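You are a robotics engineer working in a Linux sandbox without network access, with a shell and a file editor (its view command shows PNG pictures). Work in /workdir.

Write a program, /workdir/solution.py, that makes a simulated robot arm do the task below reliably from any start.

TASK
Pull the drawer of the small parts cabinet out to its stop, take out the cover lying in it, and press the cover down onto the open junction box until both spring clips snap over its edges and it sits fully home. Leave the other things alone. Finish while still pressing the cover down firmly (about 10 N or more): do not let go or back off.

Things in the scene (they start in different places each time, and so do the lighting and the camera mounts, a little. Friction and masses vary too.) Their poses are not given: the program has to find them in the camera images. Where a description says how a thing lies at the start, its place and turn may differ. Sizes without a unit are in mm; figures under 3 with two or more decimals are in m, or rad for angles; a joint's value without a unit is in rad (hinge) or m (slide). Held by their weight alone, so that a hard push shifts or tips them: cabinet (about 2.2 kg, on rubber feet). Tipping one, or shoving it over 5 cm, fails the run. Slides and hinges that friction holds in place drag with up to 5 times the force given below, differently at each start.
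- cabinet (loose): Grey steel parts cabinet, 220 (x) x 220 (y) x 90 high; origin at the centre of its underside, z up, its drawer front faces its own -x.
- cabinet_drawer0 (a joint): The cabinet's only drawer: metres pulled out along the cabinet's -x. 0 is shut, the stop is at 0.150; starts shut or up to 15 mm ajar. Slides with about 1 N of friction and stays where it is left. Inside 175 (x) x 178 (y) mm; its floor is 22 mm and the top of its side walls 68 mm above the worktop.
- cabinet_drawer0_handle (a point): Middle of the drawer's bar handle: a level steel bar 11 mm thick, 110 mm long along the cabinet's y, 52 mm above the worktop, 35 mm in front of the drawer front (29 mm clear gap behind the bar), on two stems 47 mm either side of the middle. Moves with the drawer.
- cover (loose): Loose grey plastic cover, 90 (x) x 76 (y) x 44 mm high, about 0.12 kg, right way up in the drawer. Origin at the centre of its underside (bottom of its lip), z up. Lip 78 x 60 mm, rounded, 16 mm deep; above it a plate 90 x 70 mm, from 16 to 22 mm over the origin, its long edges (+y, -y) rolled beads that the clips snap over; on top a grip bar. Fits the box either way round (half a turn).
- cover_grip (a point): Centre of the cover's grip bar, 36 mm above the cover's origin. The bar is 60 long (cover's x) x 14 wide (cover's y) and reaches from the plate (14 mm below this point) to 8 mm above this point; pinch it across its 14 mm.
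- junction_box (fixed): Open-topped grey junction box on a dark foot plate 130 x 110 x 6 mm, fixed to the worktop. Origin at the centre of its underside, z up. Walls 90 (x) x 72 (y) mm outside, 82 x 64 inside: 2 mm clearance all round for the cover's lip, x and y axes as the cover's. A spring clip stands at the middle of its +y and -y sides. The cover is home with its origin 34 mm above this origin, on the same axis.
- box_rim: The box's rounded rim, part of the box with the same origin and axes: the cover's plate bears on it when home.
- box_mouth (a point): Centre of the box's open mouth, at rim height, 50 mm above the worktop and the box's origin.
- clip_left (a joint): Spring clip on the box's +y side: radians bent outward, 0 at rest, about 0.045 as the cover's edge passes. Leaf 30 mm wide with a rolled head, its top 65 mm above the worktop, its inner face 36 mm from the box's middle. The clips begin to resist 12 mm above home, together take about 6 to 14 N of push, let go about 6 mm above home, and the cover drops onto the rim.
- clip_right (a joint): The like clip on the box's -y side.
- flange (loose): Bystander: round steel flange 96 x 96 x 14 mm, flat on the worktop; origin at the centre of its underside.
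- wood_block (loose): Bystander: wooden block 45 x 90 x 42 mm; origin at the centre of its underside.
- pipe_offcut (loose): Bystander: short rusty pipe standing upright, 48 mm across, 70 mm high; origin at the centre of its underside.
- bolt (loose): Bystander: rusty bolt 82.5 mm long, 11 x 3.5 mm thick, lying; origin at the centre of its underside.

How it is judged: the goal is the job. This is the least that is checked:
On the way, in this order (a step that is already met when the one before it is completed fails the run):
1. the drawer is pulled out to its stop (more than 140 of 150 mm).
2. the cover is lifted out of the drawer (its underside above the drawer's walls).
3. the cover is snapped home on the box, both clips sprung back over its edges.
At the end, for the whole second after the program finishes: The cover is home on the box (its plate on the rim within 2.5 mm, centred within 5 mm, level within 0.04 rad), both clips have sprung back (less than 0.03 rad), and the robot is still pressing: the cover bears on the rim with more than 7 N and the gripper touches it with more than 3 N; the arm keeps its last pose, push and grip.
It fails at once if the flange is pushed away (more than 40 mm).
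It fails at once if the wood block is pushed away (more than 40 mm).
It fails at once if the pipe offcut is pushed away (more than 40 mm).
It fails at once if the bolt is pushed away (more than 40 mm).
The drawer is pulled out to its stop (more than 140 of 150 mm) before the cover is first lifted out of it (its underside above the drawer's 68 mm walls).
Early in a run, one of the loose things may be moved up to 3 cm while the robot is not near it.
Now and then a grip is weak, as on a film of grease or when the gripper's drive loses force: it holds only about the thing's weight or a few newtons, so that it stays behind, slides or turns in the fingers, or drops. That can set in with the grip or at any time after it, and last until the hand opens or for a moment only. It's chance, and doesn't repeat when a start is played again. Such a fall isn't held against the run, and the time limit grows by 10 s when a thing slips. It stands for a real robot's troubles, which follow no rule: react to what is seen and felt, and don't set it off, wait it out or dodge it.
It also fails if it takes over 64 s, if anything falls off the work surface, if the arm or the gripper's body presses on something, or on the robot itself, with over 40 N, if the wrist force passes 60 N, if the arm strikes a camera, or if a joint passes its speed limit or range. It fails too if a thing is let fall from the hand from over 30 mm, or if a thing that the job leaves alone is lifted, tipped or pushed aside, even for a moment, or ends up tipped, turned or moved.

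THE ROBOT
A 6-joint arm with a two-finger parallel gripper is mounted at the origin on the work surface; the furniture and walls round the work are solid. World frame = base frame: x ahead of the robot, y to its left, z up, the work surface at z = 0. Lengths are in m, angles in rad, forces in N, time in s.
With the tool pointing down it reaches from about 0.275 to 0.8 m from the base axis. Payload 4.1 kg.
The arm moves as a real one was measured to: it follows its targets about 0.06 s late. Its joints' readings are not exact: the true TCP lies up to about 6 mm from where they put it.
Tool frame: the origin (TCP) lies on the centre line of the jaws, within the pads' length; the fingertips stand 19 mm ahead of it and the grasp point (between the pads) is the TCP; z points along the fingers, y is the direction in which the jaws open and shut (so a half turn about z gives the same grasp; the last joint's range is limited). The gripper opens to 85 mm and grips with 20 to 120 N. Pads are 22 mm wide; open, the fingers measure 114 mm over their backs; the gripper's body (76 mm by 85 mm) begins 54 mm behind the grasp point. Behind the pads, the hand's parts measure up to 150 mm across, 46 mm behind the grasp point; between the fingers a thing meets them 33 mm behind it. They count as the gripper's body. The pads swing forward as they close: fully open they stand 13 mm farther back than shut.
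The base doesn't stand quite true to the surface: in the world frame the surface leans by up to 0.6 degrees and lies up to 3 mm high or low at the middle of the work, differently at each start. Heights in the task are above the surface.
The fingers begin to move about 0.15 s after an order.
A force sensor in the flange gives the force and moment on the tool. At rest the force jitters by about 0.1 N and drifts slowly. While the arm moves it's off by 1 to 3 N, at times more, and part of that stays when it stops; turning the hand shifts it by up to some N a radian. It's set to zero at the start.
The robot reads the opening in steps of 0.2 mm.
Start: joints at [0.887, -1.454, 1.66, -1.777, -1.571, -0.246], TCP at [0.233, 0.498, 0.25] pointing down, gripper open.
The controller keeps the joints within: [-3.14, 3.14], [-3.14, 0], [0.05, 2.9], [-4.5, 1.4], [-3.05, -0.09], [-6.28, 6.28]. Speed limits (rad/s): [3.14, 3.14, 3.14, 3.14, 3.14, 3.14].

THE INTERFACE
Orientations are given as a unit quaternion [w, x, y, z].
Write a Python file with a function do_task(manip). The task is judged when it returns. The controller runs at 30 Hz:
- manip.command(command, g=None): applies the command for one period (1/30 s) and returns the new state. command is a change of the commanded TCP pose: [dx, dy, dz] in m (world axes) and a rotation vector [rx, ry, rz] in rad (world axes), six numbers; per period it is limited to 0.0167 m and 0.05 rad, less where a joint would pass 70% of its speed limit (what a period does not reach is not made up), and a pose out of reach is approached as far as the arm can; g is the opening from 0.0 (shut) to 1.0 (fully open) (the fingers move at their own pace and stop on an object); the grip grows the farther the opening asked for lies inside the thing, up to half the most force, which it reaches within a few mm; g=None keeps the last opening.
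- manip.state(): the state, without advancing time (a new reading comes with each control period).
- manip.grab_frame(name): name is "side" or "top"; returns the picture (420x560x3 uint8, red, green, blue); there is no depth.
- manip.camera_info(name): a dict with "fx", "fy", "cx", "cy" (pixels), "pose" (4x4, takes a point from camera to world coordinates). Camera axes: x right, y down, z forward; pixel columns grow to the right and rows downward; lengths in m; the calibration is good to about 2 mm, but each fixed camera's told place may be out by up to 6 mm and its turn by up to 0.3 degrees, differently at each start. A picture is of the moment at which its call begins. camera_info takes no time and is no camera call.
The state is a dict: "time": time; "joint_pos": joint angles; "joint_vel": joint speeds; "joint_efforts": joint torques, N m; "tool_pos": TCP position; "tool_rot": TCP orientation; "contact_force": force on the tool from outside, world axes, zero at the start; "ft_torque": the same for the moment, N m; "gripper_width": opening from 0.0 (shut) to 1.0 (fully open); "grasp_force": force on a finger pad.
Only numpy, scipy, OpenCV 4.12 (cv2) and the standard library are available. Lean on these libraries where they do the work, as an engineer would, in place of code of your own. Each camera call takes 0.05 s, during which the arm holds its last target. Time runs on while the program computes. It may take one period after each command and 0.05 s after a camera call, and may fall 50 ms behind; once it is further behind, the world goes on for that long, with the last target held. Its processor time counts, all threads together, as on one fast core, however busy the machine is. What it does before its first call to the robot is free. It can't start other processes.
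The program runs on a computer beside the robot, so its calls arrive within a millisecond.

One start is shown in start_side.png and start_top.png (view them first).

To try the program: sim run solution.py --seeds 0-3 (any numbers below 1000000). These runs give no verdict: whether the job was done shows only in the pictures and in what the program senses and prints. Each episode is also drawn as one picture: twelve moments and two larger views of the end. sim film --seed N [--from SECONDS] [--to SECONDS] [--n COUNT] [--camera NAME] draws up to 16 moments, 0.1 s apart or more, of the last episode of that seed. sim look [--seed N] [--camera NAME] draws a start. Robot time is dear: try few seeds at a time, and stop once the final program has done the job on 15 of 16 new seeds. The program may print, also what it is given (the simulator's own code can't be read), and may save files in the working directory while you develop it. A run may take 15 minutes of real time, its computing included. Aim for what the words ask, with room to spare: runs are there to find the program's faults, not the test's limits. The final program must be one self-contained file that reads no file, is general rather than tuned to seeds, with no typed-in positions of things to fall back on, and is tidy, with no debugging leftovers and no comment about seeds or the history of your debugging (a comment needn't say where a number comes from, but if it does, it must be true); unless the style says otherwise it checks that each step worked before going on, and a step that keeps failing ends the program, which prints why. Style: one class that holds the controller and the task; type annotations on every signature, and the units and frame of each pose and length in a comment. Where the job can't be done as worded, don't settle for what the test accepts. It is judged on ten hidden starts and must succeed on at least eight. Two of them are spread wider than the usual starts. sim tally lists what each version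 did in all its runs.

View /workdir/start_side.png

View /workdir/start_top.png

```bash
cd /workdir; ls -la; sim --help; sim run --help; sim look --help; sim film --help; python3 -V; nproc; python3 -c "import matplotlib; print(1)"
```

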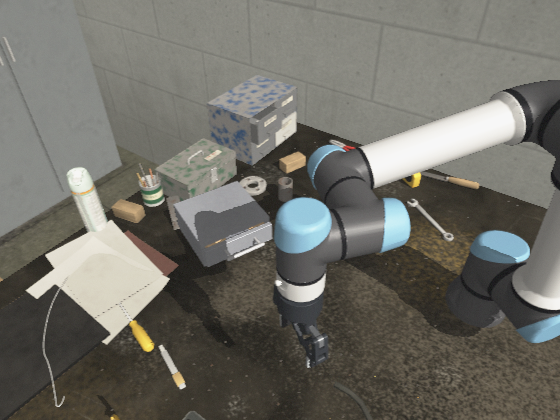

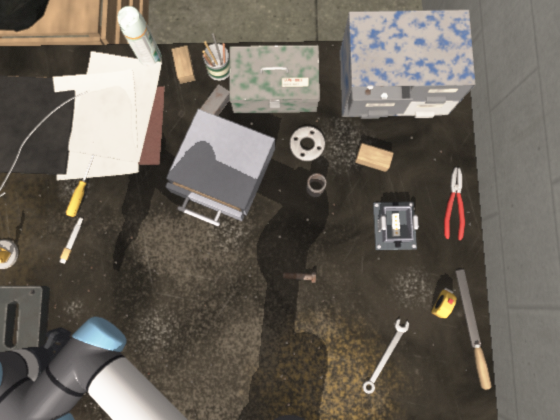

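```text
total 684
drwxr-xr-x  3 agent agent   4096 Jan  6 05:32 .
drwxr-xr-x 23 root  root    4096 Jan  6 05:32 ..
drwxr-xr-x  2 agent agent   4096 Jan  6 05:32 pics
-rw-r--r--  1 agent agent 359697 Jan  1  1970 start_side.png
-rw-r--r--  1 agent agent 325314 Jan  1  1970 start_top.png
usage: sim [-h] {run,look,film,tally} ...

positional arguments:
  {run,look,film,tally}

options:
  -h, --help            show this help message and exit
usage: sim run [-h] [--seeds SEEDS] [--film] program

positional arguments:
  program

options:
  -h, --help     show this help message and exit
  --seeds SEEDS
  --film
usage: sim look [-h] [--seed SEED] [--camera CAMERA]

options:
  -h, --help       show this help message and exit
  --seed SEED
  --camera CAMERA
usage: sim film [-h] [--seed SEED] [--from START] [--to STOP] [--n N]
                [--camera CAMERA]

options:
  -h, --help       show this help message and exit
  --seed SEED
  --from START
  --to STOP
  --n N
  --camera CAMERA
Python 3.13.15
4
Traceback (most recent call last):
  File "<string>", line 1, in <module>
    import matplotlib; print(1)
    ^^^^^^^^^^^^^^^^^
ModuleNotFoundError: No module named 'matplotlib'
```

```bash
cd /workdir; for s in 0 1 2 3 4 5 6 7 8 9 10 11; do sim look --seed $s --camera top; done; sim look --seed 0; ls -la pics; sim tally
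```

```text
picture: /workdir/pics/look_1.png
picture: /workdir/pics/look_2.png
picture: /workdir/pics/look_3.png
picture: /workdir/pics/look_4.png
picture: /workdir/pics/look_5.png
picture: /workdir/pics/look_6.png
picture: /workdir/pics/look_7.png
picture: /workdir/pics/look_8.png
picture: /workdir/pics/look_9.png
picture: /workdir/pics/look_10.png
picture: /workdir/pics/look_11.png
picture: /workdir/pics/look_12.png
picture: /workdir/pics/look_13.png
total 4188
drwxr-xr-x 2 agent agent   4096 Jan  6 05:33 .
drwxr-xr-x 3 agent agent   4096 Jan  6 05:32 ..
-rw-r--r-- 1 agent agent 325153 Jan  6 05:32 look_1.png
-rw-r--r-- 1 agent agent 329018 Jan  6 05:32 look_10.png
-rw-r--r-- 1 agent agent 318400 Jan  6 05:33 look_11.png
-rw-r--r-- 1 agent agent 322506 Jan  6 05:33 look_12.png
-rw-r--r-- 1 agent agent 361007 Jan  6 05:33 look_13.png
-rw-r--r-- 1 agent agent 325981 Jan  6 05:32 look_2.png
-rw-r--r-- 1 agent agent 325830 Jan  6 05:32 look_3.png
-rw-r--r-- 1 agent agent 321538 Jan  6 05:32 look_4.png
-rw-r--r-- 1 agent agent 324891 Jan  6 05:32 look_5.png
-rw-r--r-- 1 agent agent 326231 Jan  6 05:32 look_6.png
-rw-r--r-- 1 agent agent 320236 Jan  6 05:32 look_7.png
-rw-r--r-- 1 agent agent 326467 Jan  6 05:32 look_8.png
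-rw-r--r-- 1 agent agent 325922 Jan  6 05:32 look_9.png
no runs yet
```

```bash
cd /workdir; python3 -c "
import cv2,numpy as np
im=[cv2.imread(f'pics/look_{i}.png') for i in range(1,13)]
print(im[0].shape)
cv2.imwrite('m.png',np.vstack([np.hstack(im[i*3:i*3+3]) for i in range(4)]))"
```

View /workdir/m.png

```text
(420, 560, 3)
```

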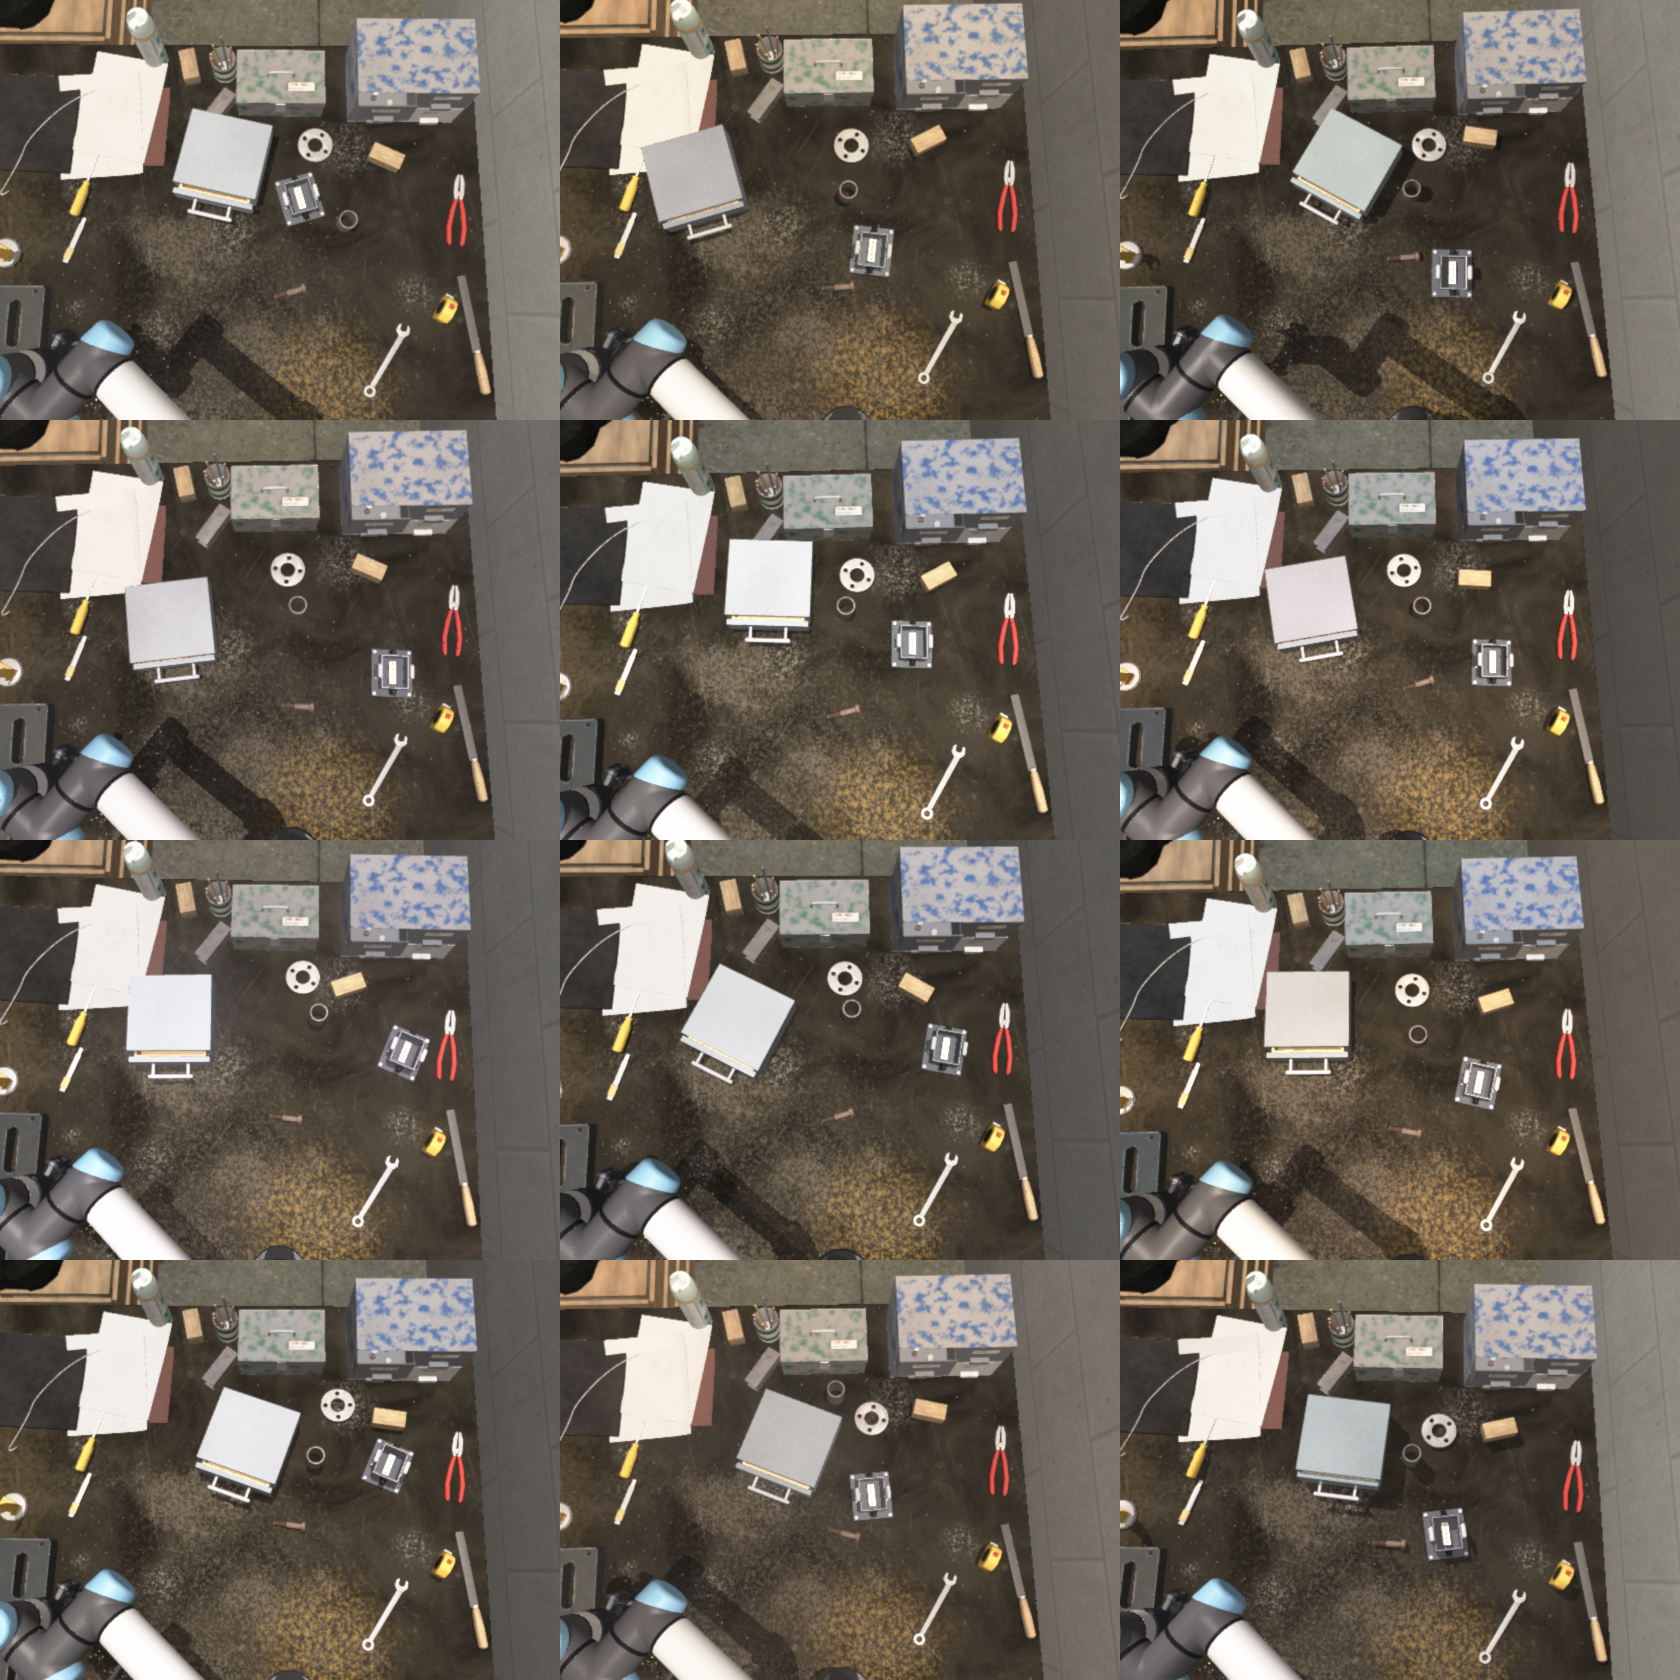

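```bash
cd /workdir; mkdir -p data; cat > probe.py <<'E'
import numpy as np, pickle, time, os
def do_task(m):
    d={}
    for n in ("top","side"):
        d[n]=[m.grab_frame(n) for _ in range(2)]; d[n+"_info"]=m.camera_info(n)
    d["state"]=m.state()
    k=len(os.listdir("/workdir/data"))
    pickle.dump(d,open(f"/workdir/data/start_{k}.pkl","wb"))
    print(k, d["top_info"], d["side_info"], d["state"])
E
time sim run probe.py --seeds 0-0; ls data pics
```

```text
seed 0: ran (1.5 s)
  peaks (forces smoothed over 0.04 s; joint_speed as a share of its limit): {'wrist_N': 0.02, 'joint_speed': 0.0}
  printed:
    0 {'fx': 499.7631793038651, 'fy': 499.7631793038651, 'cx': 273.22936566640834, 'cy': 213.23915135701742, 'pose': array([[ 0.00259166, -0.98377369,  0.17939511,  0.36251715],
           [-0.99999145, -0.00197178,  0.00363363,  0.04142978],
           [-0.00322095, -0.17940299, -0.9837704 ,  1.36176457],
           [ 0.        ,  0.        ,  0.        ,  1.        ]])} {'fx': 432.1908773579114, 'fy': 432.1908773579114, 'cx': 283.0673511691724, 'cy': 205.44543094657558, 'pose': array([[-0.83309684, -0.34896306,  0.42915551,  0.00732871],
           [-0.55293381,  0.5459229 , -0.62946993,  0.85449734],
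           [-0.01462407, -0.76170399, -0.64776011,  0.9276721 ],
           [ 0.        ,  0.        ,  0.        ,  1.        ]])} {'time': 0.2, 'joint_pos': array([ 0.88692 , -1.453536,  1.659996, -1.777308, -1.570824, -0.246108]), 'joint_vel': array([-0.00157311,  0.00091853,  0.00192003, -0.00237211,  0.0026823 ,
           -0.0005594 ]), 'joint_efforts': array([-4.52758600e-02, -2.81209290e+01, -2.26493890e+01, -2.51136391e+00,
           -6.80654773e-03,  5.70318516e-04]), 'tool_pos': array([0.23314761, 0.49811862, 0.25032806]), 'tool_rot': array([4.99513730e-06, 8.43777013e-01, 5.36693908e-01, 2.88795811e-05]), 'contact_force': array([-0.2080654 , -0.0516589 , -0.19708163]), 'ft_torque': array([-0.00582045, -0.00508227,  0.00502409]), 'grasp_force': 0.0, 'gripper_width': 1.0001405152224825}
1 run
data:
start_0.pkl

pics:
look_1.png
look_10.png
look_11.png
look_12.png
look_13.png
look_2.png
look_3.png
look_4.png
look_5.png
look_6.png
look_7.png
look_8.png
look_9.png

real	0m4.260s
user	0m0.031s
sys	0m0.004s
```

```bash
cd /workdir; sim run probe.py --seeds 1-11 | grep -E "seed|\[ *-?[0-9]" | head -60 >/dev/null; ls data; cat > v.py <<'E'
import cv2,numpy as np,pickle
def load(k): return pickle.load(open(f'data/start_{k}.pkl','rb'))
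def rect(img,ci,c,half,z,res=0.0005):
    n=int(2*half/res); a=(np.arange(n)-n/2+.5)*res
    X=c[0]-a[:,None]+0*a; Y=c[1]-a[None,:]+0*a[:,None]
    P=np.stack([X,Y,np.full_like(X,z)],-1); T=ci['pose']; q=(P-T[:3,3])@T[:3,:3]
    return cv2.remap(img,(ci['fx']*q[...,0]/q[...,2]+ci['cx']).astype('f'),(ci['fy']*q[...,1]/q[...,2]+ci['cy']).astype('f'),cv2.INTER_CUBIC)
E
python3 -c "
from v import *
import glob
for k in range(len(glob.glob('data/start*'))):
  d=load(k); print(k,[round(d['top_info'][x],1) for x in ('fx','cx','cy')],d['top_info']['pose'][:3,3].round(3),d['side_info']['pose'][:3,3].round(3),np.std(d['top'][0].astype(int)-d['top'][1]))
d=load(0)
a=cv2.resize(d['top'][0][100:240,160:340,::-1],None,fx=8,fy=8,interpolation=cv2.INTER_CUBIC)
cv2.imwrite('m.png',a)
cv2.imwrite('m2.png',cv2.resize(d['side'][0][:,:,::-1],None,fx=2.5,fy=2.5,interpolation=cv2.INTER_CUBIC))
"
```

View /workdir/m.png

View /workdir/m2.png

```text
start_0.pkl
start_1.pkl
start_10.pkl
start_11.pkl
start_2.pkl
start_3.pkl
start_4.pkl
start_5.pkl
start_6.pkl
start_7.pkl
start_8.pkl
start_9.pkl
0 [499.8, 273.2, 213.2] [0.363 0.041 1.362] [0.007 0.854 0.928] 1.0518829377119028
1 [499.8, 273.2, 213.2] [0.346 0.021 1.382] [0.028 0.853 0.943] 1.1074590858636388
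2 [499.8, 273.2, 213.2] [0.373 0.039 1.356] [0.033 0.865 0.948] 1.0646651504663944
3 [499.8, 273.2, 213.2] [0.35  0.026 1.374] [-0.002  0.854  0.929] 1.0602794788679515
4 [499.8, 273.2, 213.2] [0.372 0.039 1.355] [0.019 0.868 0.949] 1.0349187282017565
5 [499.8, 273.2, 213.2] [0.339 0.025 1.38 ] [0.036 0.846 0.936] 1.0493705442450076
6 [499.8, 273.2, 213.2] [0.356 0.016 1.386] [0.017 0.853 0.952] 1.0137082876902836
7 [499.8, 273.2, 213.2] [0.357 0.036 1.352] [0.005 0.833 0.92 ] 1.0610675217507535
8 [499.8, 273.2, 213.2] [0.342 0.044 1.374] [0.039 0.869 0.938] 1.047817523958211
9 [499.8, 273.2, 213.2] [0.361 0.028 1.388] [0.028 0.876 0.929] 1.0424632210307745
10 [499.8, 273.2, 213.2] [0.334 0.04  1.349] [0.009 0.86  0.918] 1.0750666672128075
11 [499.8, 273.2, 213.2] [0.346 0.037 1.379] [0.032 0.843 0.927] 1.0564970671265796
```

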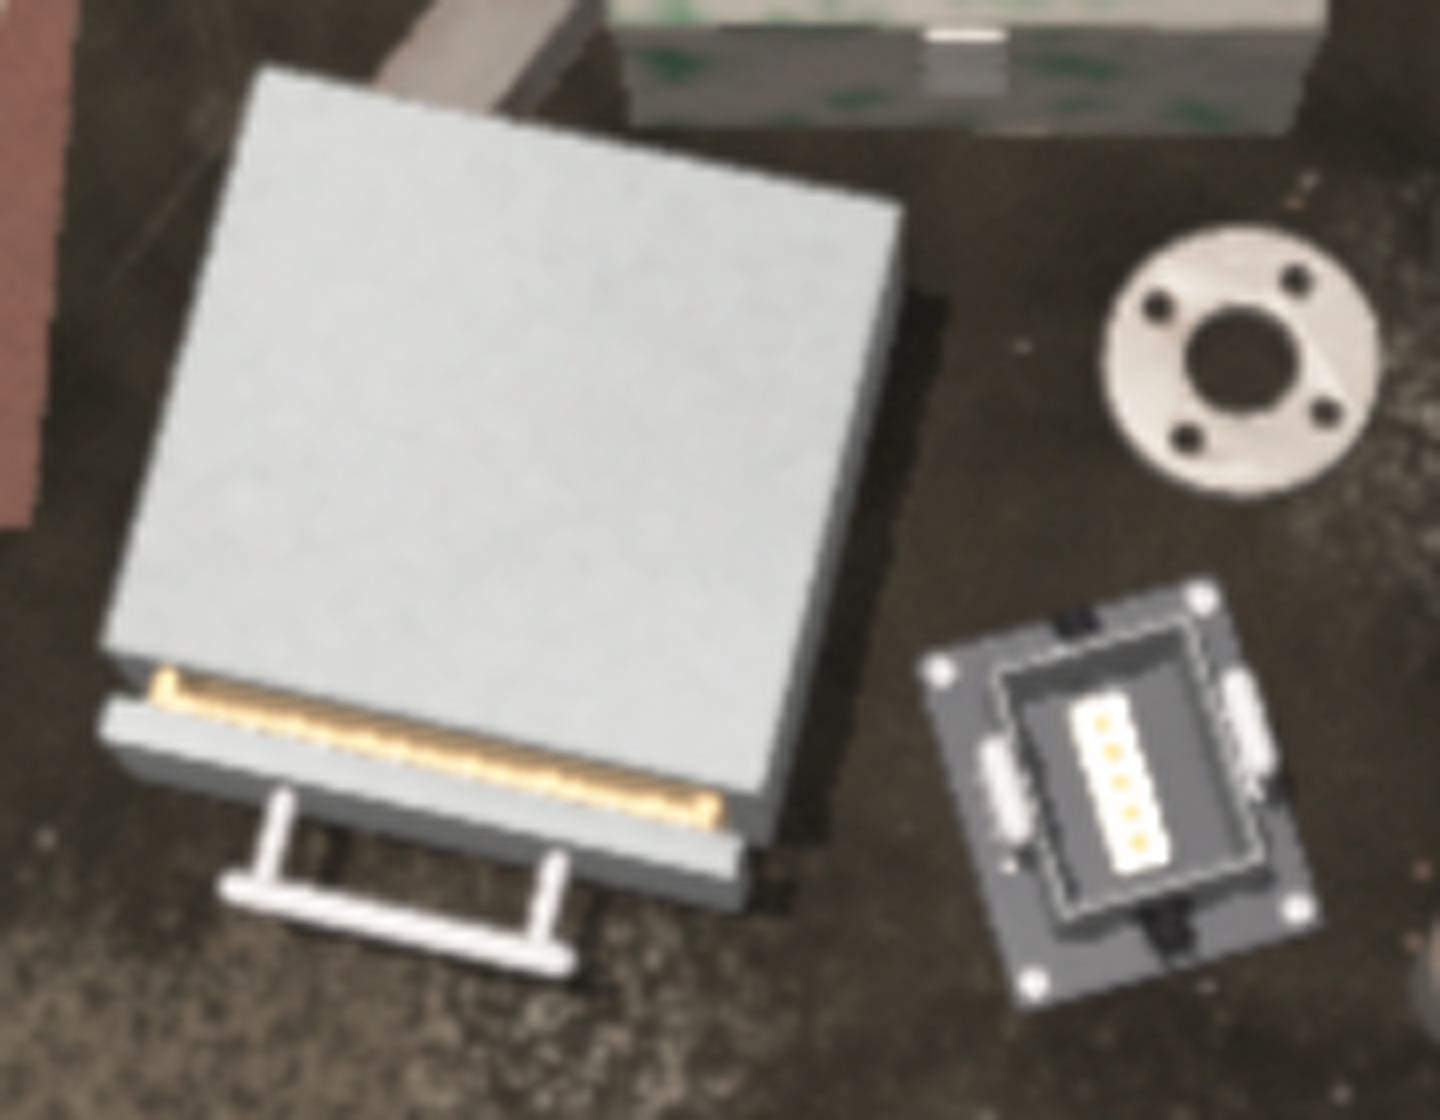

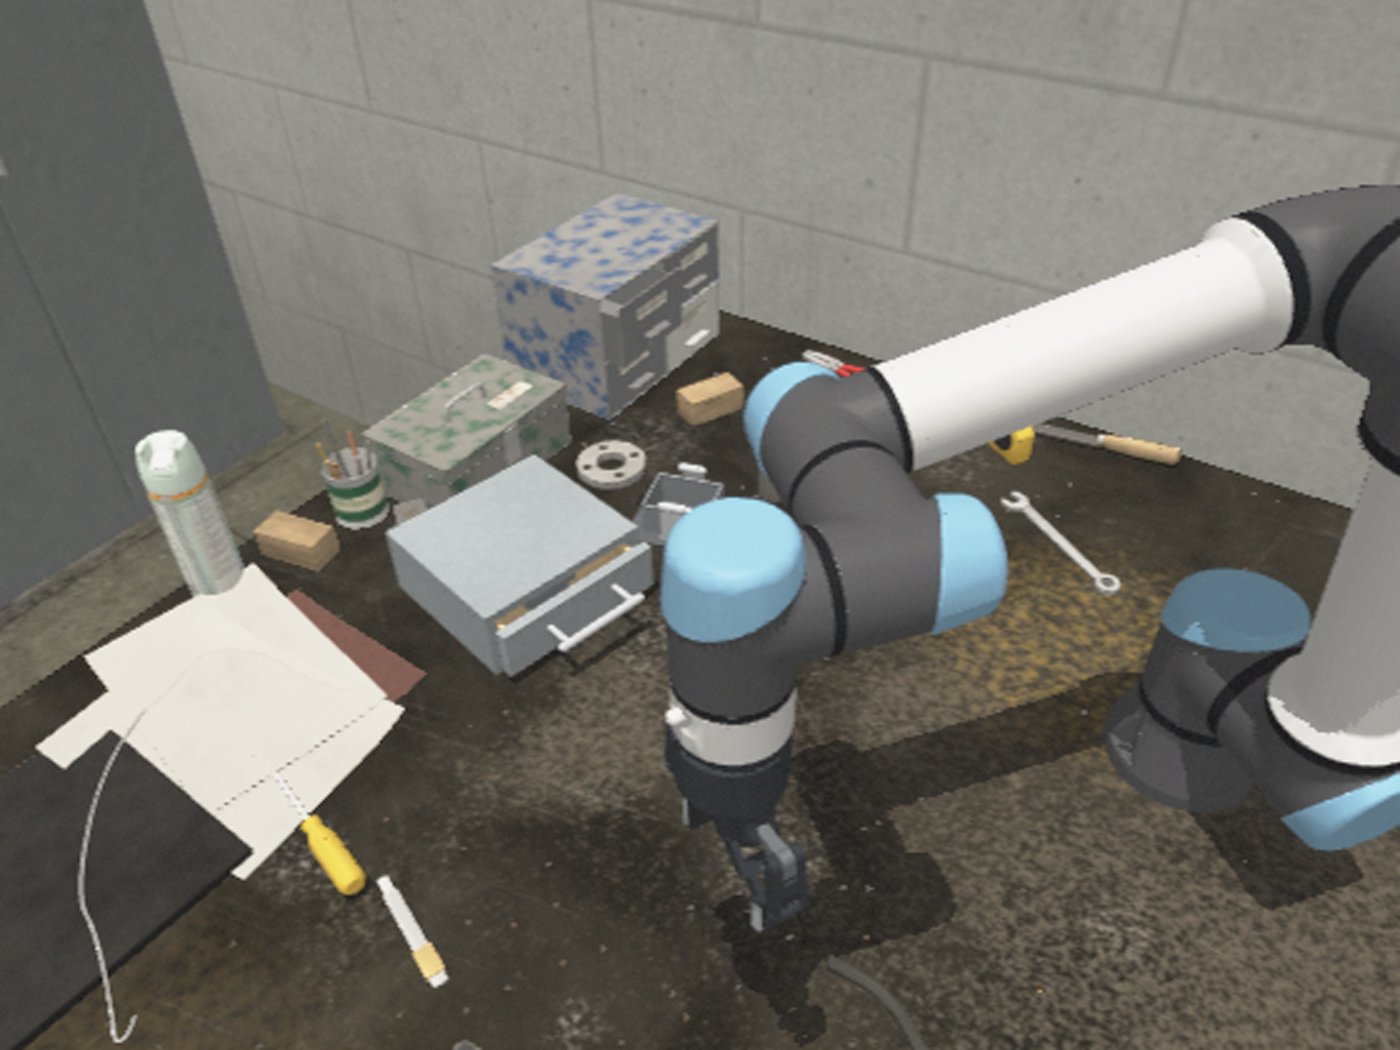

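```bash
cd /workdir; cat > vis.py <<'E'
import cv2,numpy as np,pickle,time
from scipy.optimize import minimize
from v import *
def project(ci,P):
    T=ci['pose']; q=(P-T[:3,3])@T[:3,:3]
    return np.stack([ci['fx']*q[...,0]/q[...,2]+ci['cx'],ci['fy']*q[...,1]/q[...,2]+ci['cy']],-1)
def edge(a,b,z,pol,w=1.,step=.008):
    a=np.array(a,float)/1e3;b=np.array(b,float)/1e3;L=np.linalg.norm(b-a);n=max(2,int(round(L/step)))
    t=(np.arange(n)+.5)/n;p=a+t[:,None]*(b-a);d=(b-a)/L
    return np.c_[p,np.full(n,z/1e3),np.tile([-d[1],d[0],pol,w],(n,1))]   # normal to the left
def rectangle(cx,cy,sx,sy,z,pol,w=1.,step=.008):
    c=[(cx-sx/2,cy-sy/2),(cx+sx/2,cy-sy/2),(cx+sx/2,cy+sy/2),(cx-sx/2,cy+sy/2)]
    return np.vstack([edge(c[i],c[(i+1)%4],z,pol,w,step) for i in range(4)])
def place(M,p):
    c,s=np.cos(p[2]),np.sin(p[2]);R=np.array([[c,-s],[s,c]])
    return np.c_[M[:,:2]@R.T+p[:2],M[:,2]],np.c_[M[:,3:5]@R.T,np.zeros(len(M))]
def logim(img): return np.log(img.astype('f').mean(2)+20)
def samp(L,uv): return cv2.remap(L,uv.astype('f').reshape(-1,uv.shape[-2],2),None,cv2.INTER_LINEAR,borderMode=cv2.BORDER_REPLICATE)
def search(img,ci,M,xr,yr,yaws,res=.003):
    L=logim(img);pad=int(np.abs(M[:,:2]).max()*1.42/res)+2
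    nx=int((xr[1]-xr[0])/res);ny=int((yr[1]-yr[0])/res)
    xs=xr[0]+res*np.arange(-pad,nx+pad);ys=yr[0]+res*np.arange(-pad,ny+pad)
    X,Y=np.meshgrid(xs,ys,indexing='ij');G={}
    for z in np.unique(M[:,2]):
        r=samp(L,project(ci,np.stack([X,Y,X*0+z],-1)))
        gx=cv2.Sobel(r,-1,0,1)/4;gy=cv2.Sobel(r,-1,1,0)/4;m=np.hypot(gx,gy)+.15
        G[z]=gx/m,gy/m
    best=[]
    for yaw in yaws:
        P,N=place(M,np.array([0,0,yaw]));S=np.zeros((nx,ny),'f');C={}
        for p,n,m in zip(P,N,M):
            k=(p[2],round(n[0],3),round(n[1],3),m[5],m[6])
            if k not in C:
                g=G[p[2]][0]*np.float32(n[0])+G[p[2]][1]*np.float32(n[1]); C[k]=(np.abs(g) if m[5]==0 else g*np.float32(m[5]))*np.float32(m[6])
            i,j=pad+int(round(p[0]/res)),pad+int(round(p[1]/res));S+=C[k][i:i+nx,j:j+ny]
        i,j=np.unravel_index(S.argmax(),S.shape);best.append((S[i,j]/M[:,6].sum(),xs[pad+i],ys[pad+j],yaw))
    return np.array(sorted(best,reverse=True))
def crop(img,ci,p,hx,hy,z,res=.0004):
    a=np.arange(hx,-hx,-res);b=np.arange(hy,-hy,-res);A,B=np.meshgrid(a,b,indexing='ij')
    c,s=np.cos(p[2]),np.sin(p[2]);uv=project(ci,np.stack([p[0]+c*A-s*B,p[1]+s*A+c*B,A*0+z],-1))
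    return cv2.remap(img,uv.astype('f'),None,cv2.INTER_CUBIC)[:,:,::-1].copy()
E
cat > t1.py <<'E'
from vis import *
BOX=np.vstack([rectangle(0,0,130,110,6,1),rectangle(0,0,50,20,12,1)])
HAN=np.vstack([edge((5.5,-55),(5.5,55),52,1),edge((-5.5,55),(-5.5,-55),52,1)]+[e for y in(-47,47) for e in (edge((8,y-4),(30,y-4),52,1),edge((30,y+4),(8,y+4),52,1))])
CAB=rectangle(0,0,220,220,90,0,step=.016)
o=[];o2=[]
for k in range(12):
    d=load(k);im=d['top'][0];ci=d['top_info'];t=time.time()
    b=search(im,ci,BOX,(.25,.85),(-.5,.5),np.radians(np.arange(-90,90,4)))
    c=search(im,ci,CAB,(.3,.9),(-.5,.5),np.radians(np.arange(-45,45,2)))
    h=search(im,ci,HAN,(.25,.85),(-.5,.5),np.radians(np.arange(-60,60,4)))
    print(k,b[0].round(3),c[0].round(3),h[0].round(3),time.time()-t)
    o.append(crop(im,ci,b[0,1:],.08,.08,.05));o2.append(crop(im,ci,c[0,1:],.2,.16,.09,.0008))
cv2.imwrite('m.png',np.vstack([np.hstack(o[i*4:i*4+4]) for i in range(3)]))
cv2.imwrite('m2.png',np.vstack([np.hstack(o2[i*4:i*4+4]) for i in range(3)]))
E
python3 t1.py
```

View /workdir/m.png

View /workdir/m2.png

```text
0 [ 0.702  0.652 -0.026  0.244] [ 0.708  0.753  0.181 -0.227] [ 0.813  0.595  0.217 -0.209] 0.24711871147155762
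1 [ 0.716  0.424 -0.119 -0.035] [ 0.647  0.726  0.157 -0.541] [ 0.8    0.592  0.238 -0.559] 0.22807741165161133
2 [ 0.695  0.472 -0.071 -0.105] [0.631 0.666 0.394 0.262] [0.807 0.526 0.355 0.279] 0.2347705364227295
3 [ 0.61   0.475 -0.287 -0.035] [0.742 0.606 0.307 0.122] [0.782 0.463 0.292 0.07 ] 0.22768759727478027
4 [ 0.707  0.577 -0.188 -0.035] [ 0.657  0.747  0.19  -0.052] [ 0.83   0.592  0.199 -0.07 ] 0.22385120391845703
5 [ 0.633  0.514 -0.239 -0.035] [0.799 0.675 0.247 0.157] [0.788 0.532 0.226 0.14 ] 0.2266232967376709
6 [ 0.674  0.595 -0.338 -0.384] [0.583 0.672 0.304 0.017] [0.781 0.511 0.301 0.   ] 0.22572875022888184
7 [ 0.631  0.592 -0.296 -0.175] [ 0.715  0.663  0.262 -0.471] [ 0.771  0.532  0.331 -0.489] 0.23415207862854004
8 [ 0.71   0.514 -0.209 -0.244] [ 0.722  0.711  0.25  -0.017] [0.811 0.55  0.253 0.   ] 0.22501873970031738
9 [ 0.691  0.526 -0.089  0.035] [ 0.67   0.678  0.13  -0.401] [ 0.768  0.532  0.19  -0.419] 0.2183680534362793
10 [ 0.719  0.445 -0.104  0.105] [ 0.755  0.681  0.169 -0.087] [ 0.802  0.538  0.187 -0.14 ] 0.22555899620056152
11 [ 0.716  0.625 -0.269 -0.384] [ 0.722  0.69   0.118 -0.332] [ 0.801  0.538  0.172 -0.349] 0.22733449935913086
```

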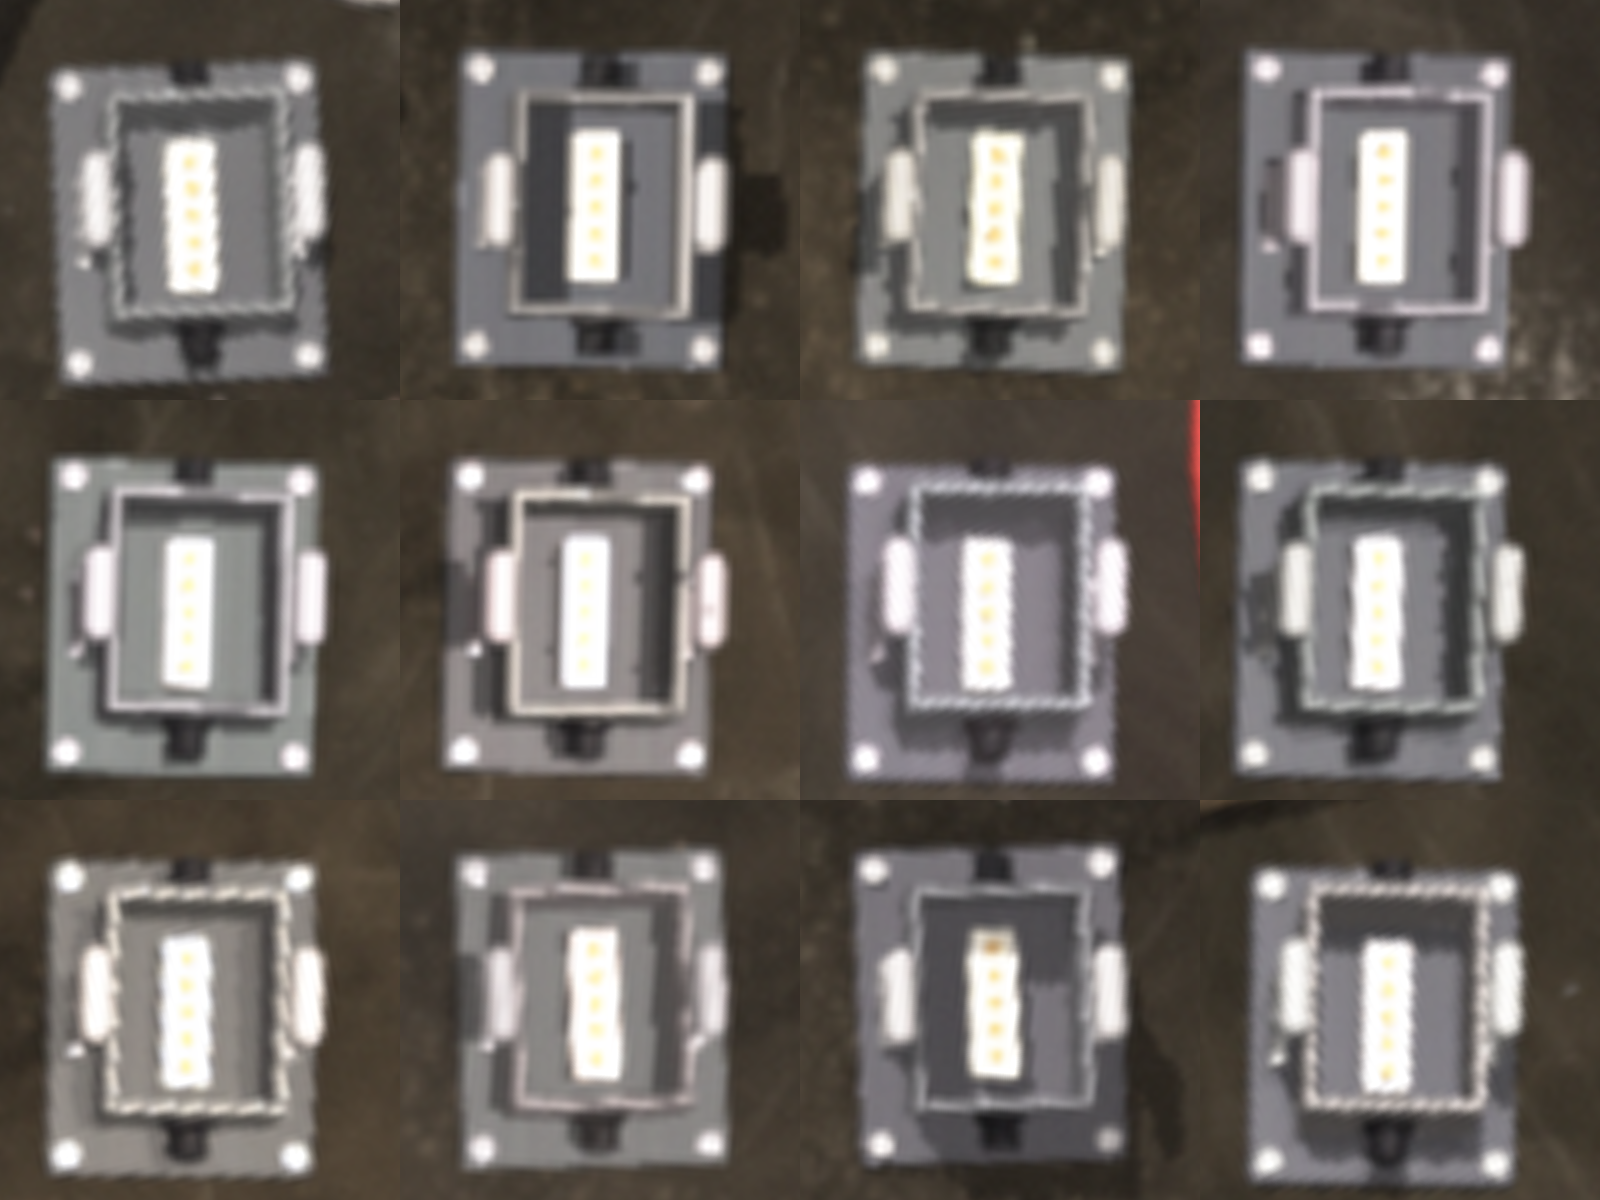

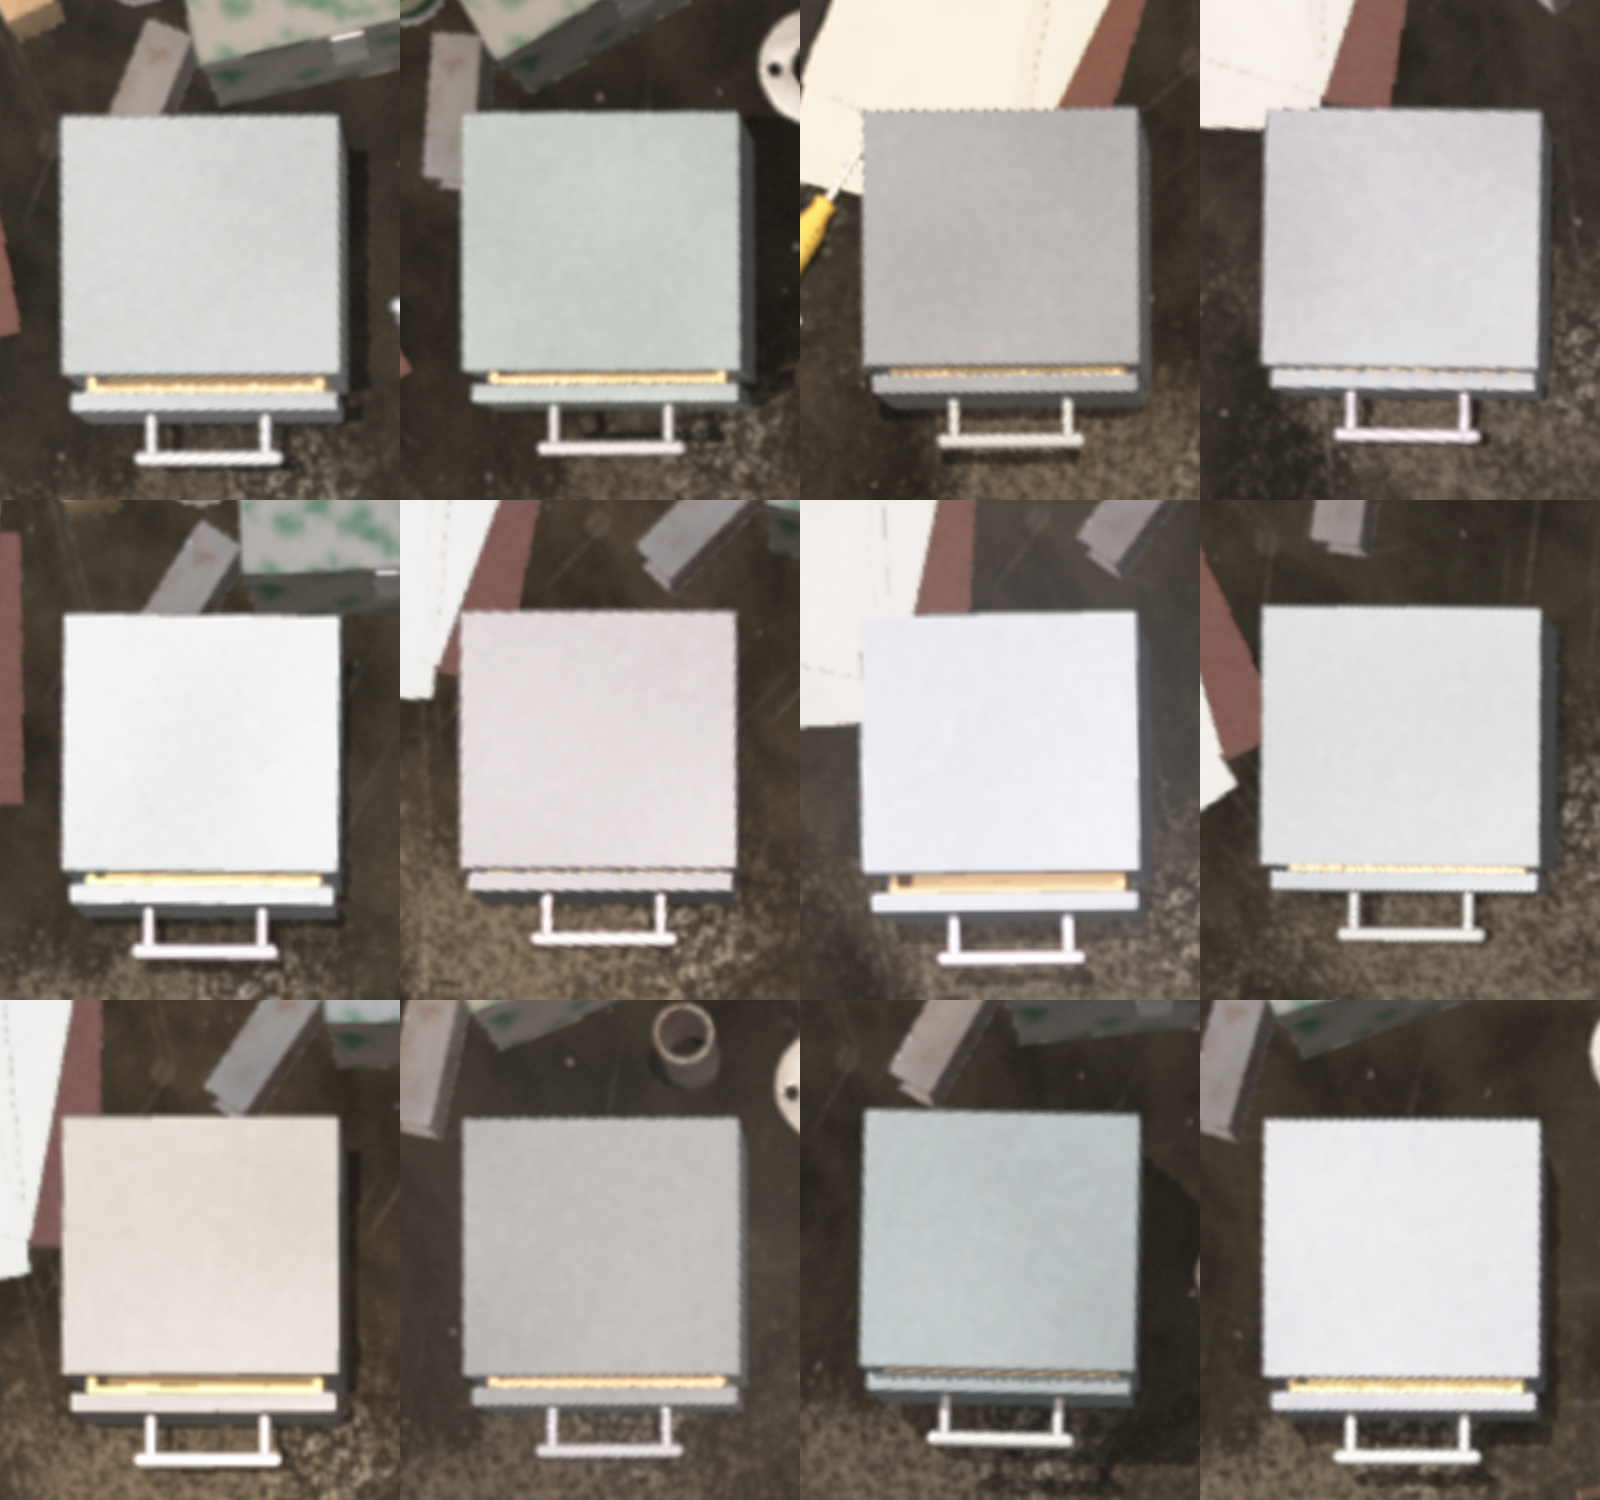

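```bash
cd /workdir; cat >> vis.py <<'E'
from scipy.ndimage import map_coordinates, spline_filter
def prep(img): return spline_filter(cv2.GaussianBlur(np.sqrt(img.astype('f').mean(2)),(0,0),.5))
def fscore(F,ci,M,p):
    P,N=place(M,p);uv=project(ci,np.stack([P+N*.0015,P-N*.0015]))
    a=map_coordinates(F,[uv[...,1],uv[...,0]],prefilter=False,mode='nearest');g=a[0]-a[1]
    g=np.where(M[:,5]==0,np.abs(g),g*M[:,5]); return (np.tanh(g/6)*M[:,6]).sum()/M[:,6].sum()
def refine(F,ci,M,p):
    sc=np.array([.002,.002,.03])
    r=minimize(lambda u:-fscore(F,ci,M,p+u*sc),np.zeros(3),method='Nelder-Mead',options=dict(initial_simplex=np.vstack([np.zeros(3),np.eye(3)]),xatol=.02,fatol=1e-4))
    return p+r.x*sc,-r.fun
E
cat > t2.py <<'E'
from vis import *
def box(a): return np.vstack([rectangle(0,0,130,110,6,1),rectangle(0,0,a[0],a[1],a[2],1,step=.0061)]+[rectangle(0,s*a[3],a[4],a[5],a[6],1,step=.0061) for s in(-1,1)]+[rectangle(s*a[7],t*a[8],a[9],a[9],a[10],1) for s in(-1,1) for t in(-1,1)]+[rectangle(0,0,90,72,50,1,.5),rectangle(0,0,82,64,50,-1,.5)])
a=np.array([60,20,18,42,36,12,62,55,45,10,8.])
D=[load(k) for k in range(12)];F=[prep(d['top'][0]) for d in D]
ps=[search(d['top'][0],d['top_info'],box(a),(.25,.85),(-.5,.5),np.radians(np.arange(-90,90,4)))[0] for d in D];print(np.array(ps).round(3));ps=[p[1:] for p in ps]
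for it in range(3):
    ps=[refine(f,d['top_info'],box(a),p)[0] for f,d,p in zip(F,D,ps)]
    r=minimize(lambda a:(lambda M:-sum(fscore(f,d['top_info'],M,p) for f,d,p in zip(F,D,ps)))(box(a)),a,method='L-BFGS-B',bounds=[(x-4,x+4) for x in a],options=dict(eps=1e-2));a=r.x;print(a.round(1),r.fun/12)
print(np.array(ps).round(4))
cv2.imwrite('m.png',np.hstack([np.mean([crop(d['top'][0],d['top_info'],p,.08,.08,z,.0004) for d,p in zip(D,ps)],0).astype('uint8') for z in(.006,.02,.05,.062)]))
def cab(a): return np.vstack([rectangle(110-a[0]/2,0,a[0],a[1],90,0,step=.0161)])
HAN=np.vstack([edge((5.5,-55),(5.5,55),52,1),edge((-5.5,55),(-5.5,-55),52,1)]+[e for y in(-47,47) for e in (edge((8,y-4),(30,y-4),52,1),edge((30,y+4),(8,y+4),52,1))])
a=np.array([205,220.]);ps=[search(d['top'][0],d['top_info'],cab(a),(.25,.9),(-.5,.5),np.radians(np.arange(-44,44,2)))[0,1:] for d in D]
for it in range(2):
    ps=[refine(f,d['top_info'],cab(a),p)[0] for f,d,p in zip(F,D,ps)]
    r=minimize(lambda a:(lambda M:-sum(fscore(f,d['top_info'],M,p) for f,d,p in zip(F,D,ps)))(cab(a)),a,method='Nelder-Mead');a=r.x;print(a.round(1),r.fun/12)
for f,d,p in zip(F,D,ps):
    h=search(d['top'][0],d['top_info'],HAN,(.25,.85),(-.5,.5),[p[2]])[0,1:];h,s=refine(f,d['top_info'],HAN,h)
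    c,s_=np.cos(p[2]),np.sin(p[2]);print(p.round(4),(np.array([[c,s_],[-s_,c]])@(h-p)[:2]*1e3).round(1),np.degrees(h[2]-p[2]).round(2))
E
sed -i 's/edge((5.5,-55),(5.5,55),52,1),edge((-5.5,55),(-5.5,-55),52,1)/edge((5.5,-55),(5.5,55),52,1),edge((-5.5,55),(-5.5,-55),52,1)/' t2.py; python3 t2.py
```

View /workdir/m.png

```text
[[ 0.608  0.652 -0.026  0.314]
 [ 0.616  0.424 -0.119 -0.035]
 [ 0.592  0.472 -0.071 -0.105]
 [ 0.602  0.475 -0.287 -0.035]
 [ 0.614  0.577 -0.188 -0.035]
 [ 0.623  0.514 -0.239 -0.035]
 [ 0.62   0.598 -0.338 -0.384]
 [ 0.563  0.595 -0.293 -0.175]
 [ 0.648  0.514 -0.209 -0.244]
 [ 0.579  0.529 -0.089  0.035]
 [ 0.626  0.448 -0.104  0.105]
 [ 0.648  0.628 -0.269 -0.384]]
[61.5 19.9 18.8 42.1 35.2 10.7 63.7 57.4 47.6 10.3  9.1] -0.33401934460834243
[61.6 19.9 19.5 42.1 35.1 10.7 64.3 57.4 47.6 10.3  9.6] -0.3345816218435464
[61.6 19.9 19.8 42.1 35.1 10.7 64.6 57.4 47.6 10.3  9.9] -0.3346895409832111
[[ 0.6514 -0.0259  0.2809]
 [ 0.4229 -0.1197 -0.0569]
 [ 0.4712 -0.0715 -0.1358]
 [ 0.4752 -0.287  -0.0546]
 [ 0.577  -0.1881 -0.0595]
 [ 0.5132 -0.2386 -0.0548]
 [ 0.5971 -0.3387 -0.3914]
 [ 0.5937 -0.2937 -0.196 ]
 [ 0.5142 -0.208  -0.2539]
 [ 0.5278 -0.0898  0.0604]
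 [ 0.4465 -0.1047  0.1315]
 [ 0.6267 -0.2685 -0.3998]]
[205.2 222. ] -0.40131519254081094
[205.2 222.1] -0.4024837028156798
[ 0.7505  0.182  -0.2213] [-158.2    0.6] -0.1
[ 0.7264  0.1565 -0.5388] [-155.7    0.9] 0.35
[0.6699 0.3953 0.2694] [-149.7    0. ] 0.23
[0.6092 0.307  0.1085] [-146.9    0. ] 0.0
[ 0.7462  0.1899 -0.0603] [-154.2    0.2] -0.14
[0.6768 0.2492 0.1588] [-146.1    0.6] 0.03
[0.6712 0.3048 0.0307] [-160.3    0.3] 0.01
[ 0.6675  0.2595 -0.478 ] [-151.6    0.8] -0.13
[ 0.7081  0.2501 -0.0175] [-158.5    0.5] 0.2
[ 0.6748  0.1309 -0.3995] [-154.   -0.] -0.04
[ 0.6823  0.1698 -0.1057] [-146.7    1. ] -0.19
[ 0.6851  0.1192 -0.3373] [-155.8   -0.3] 0.01
```

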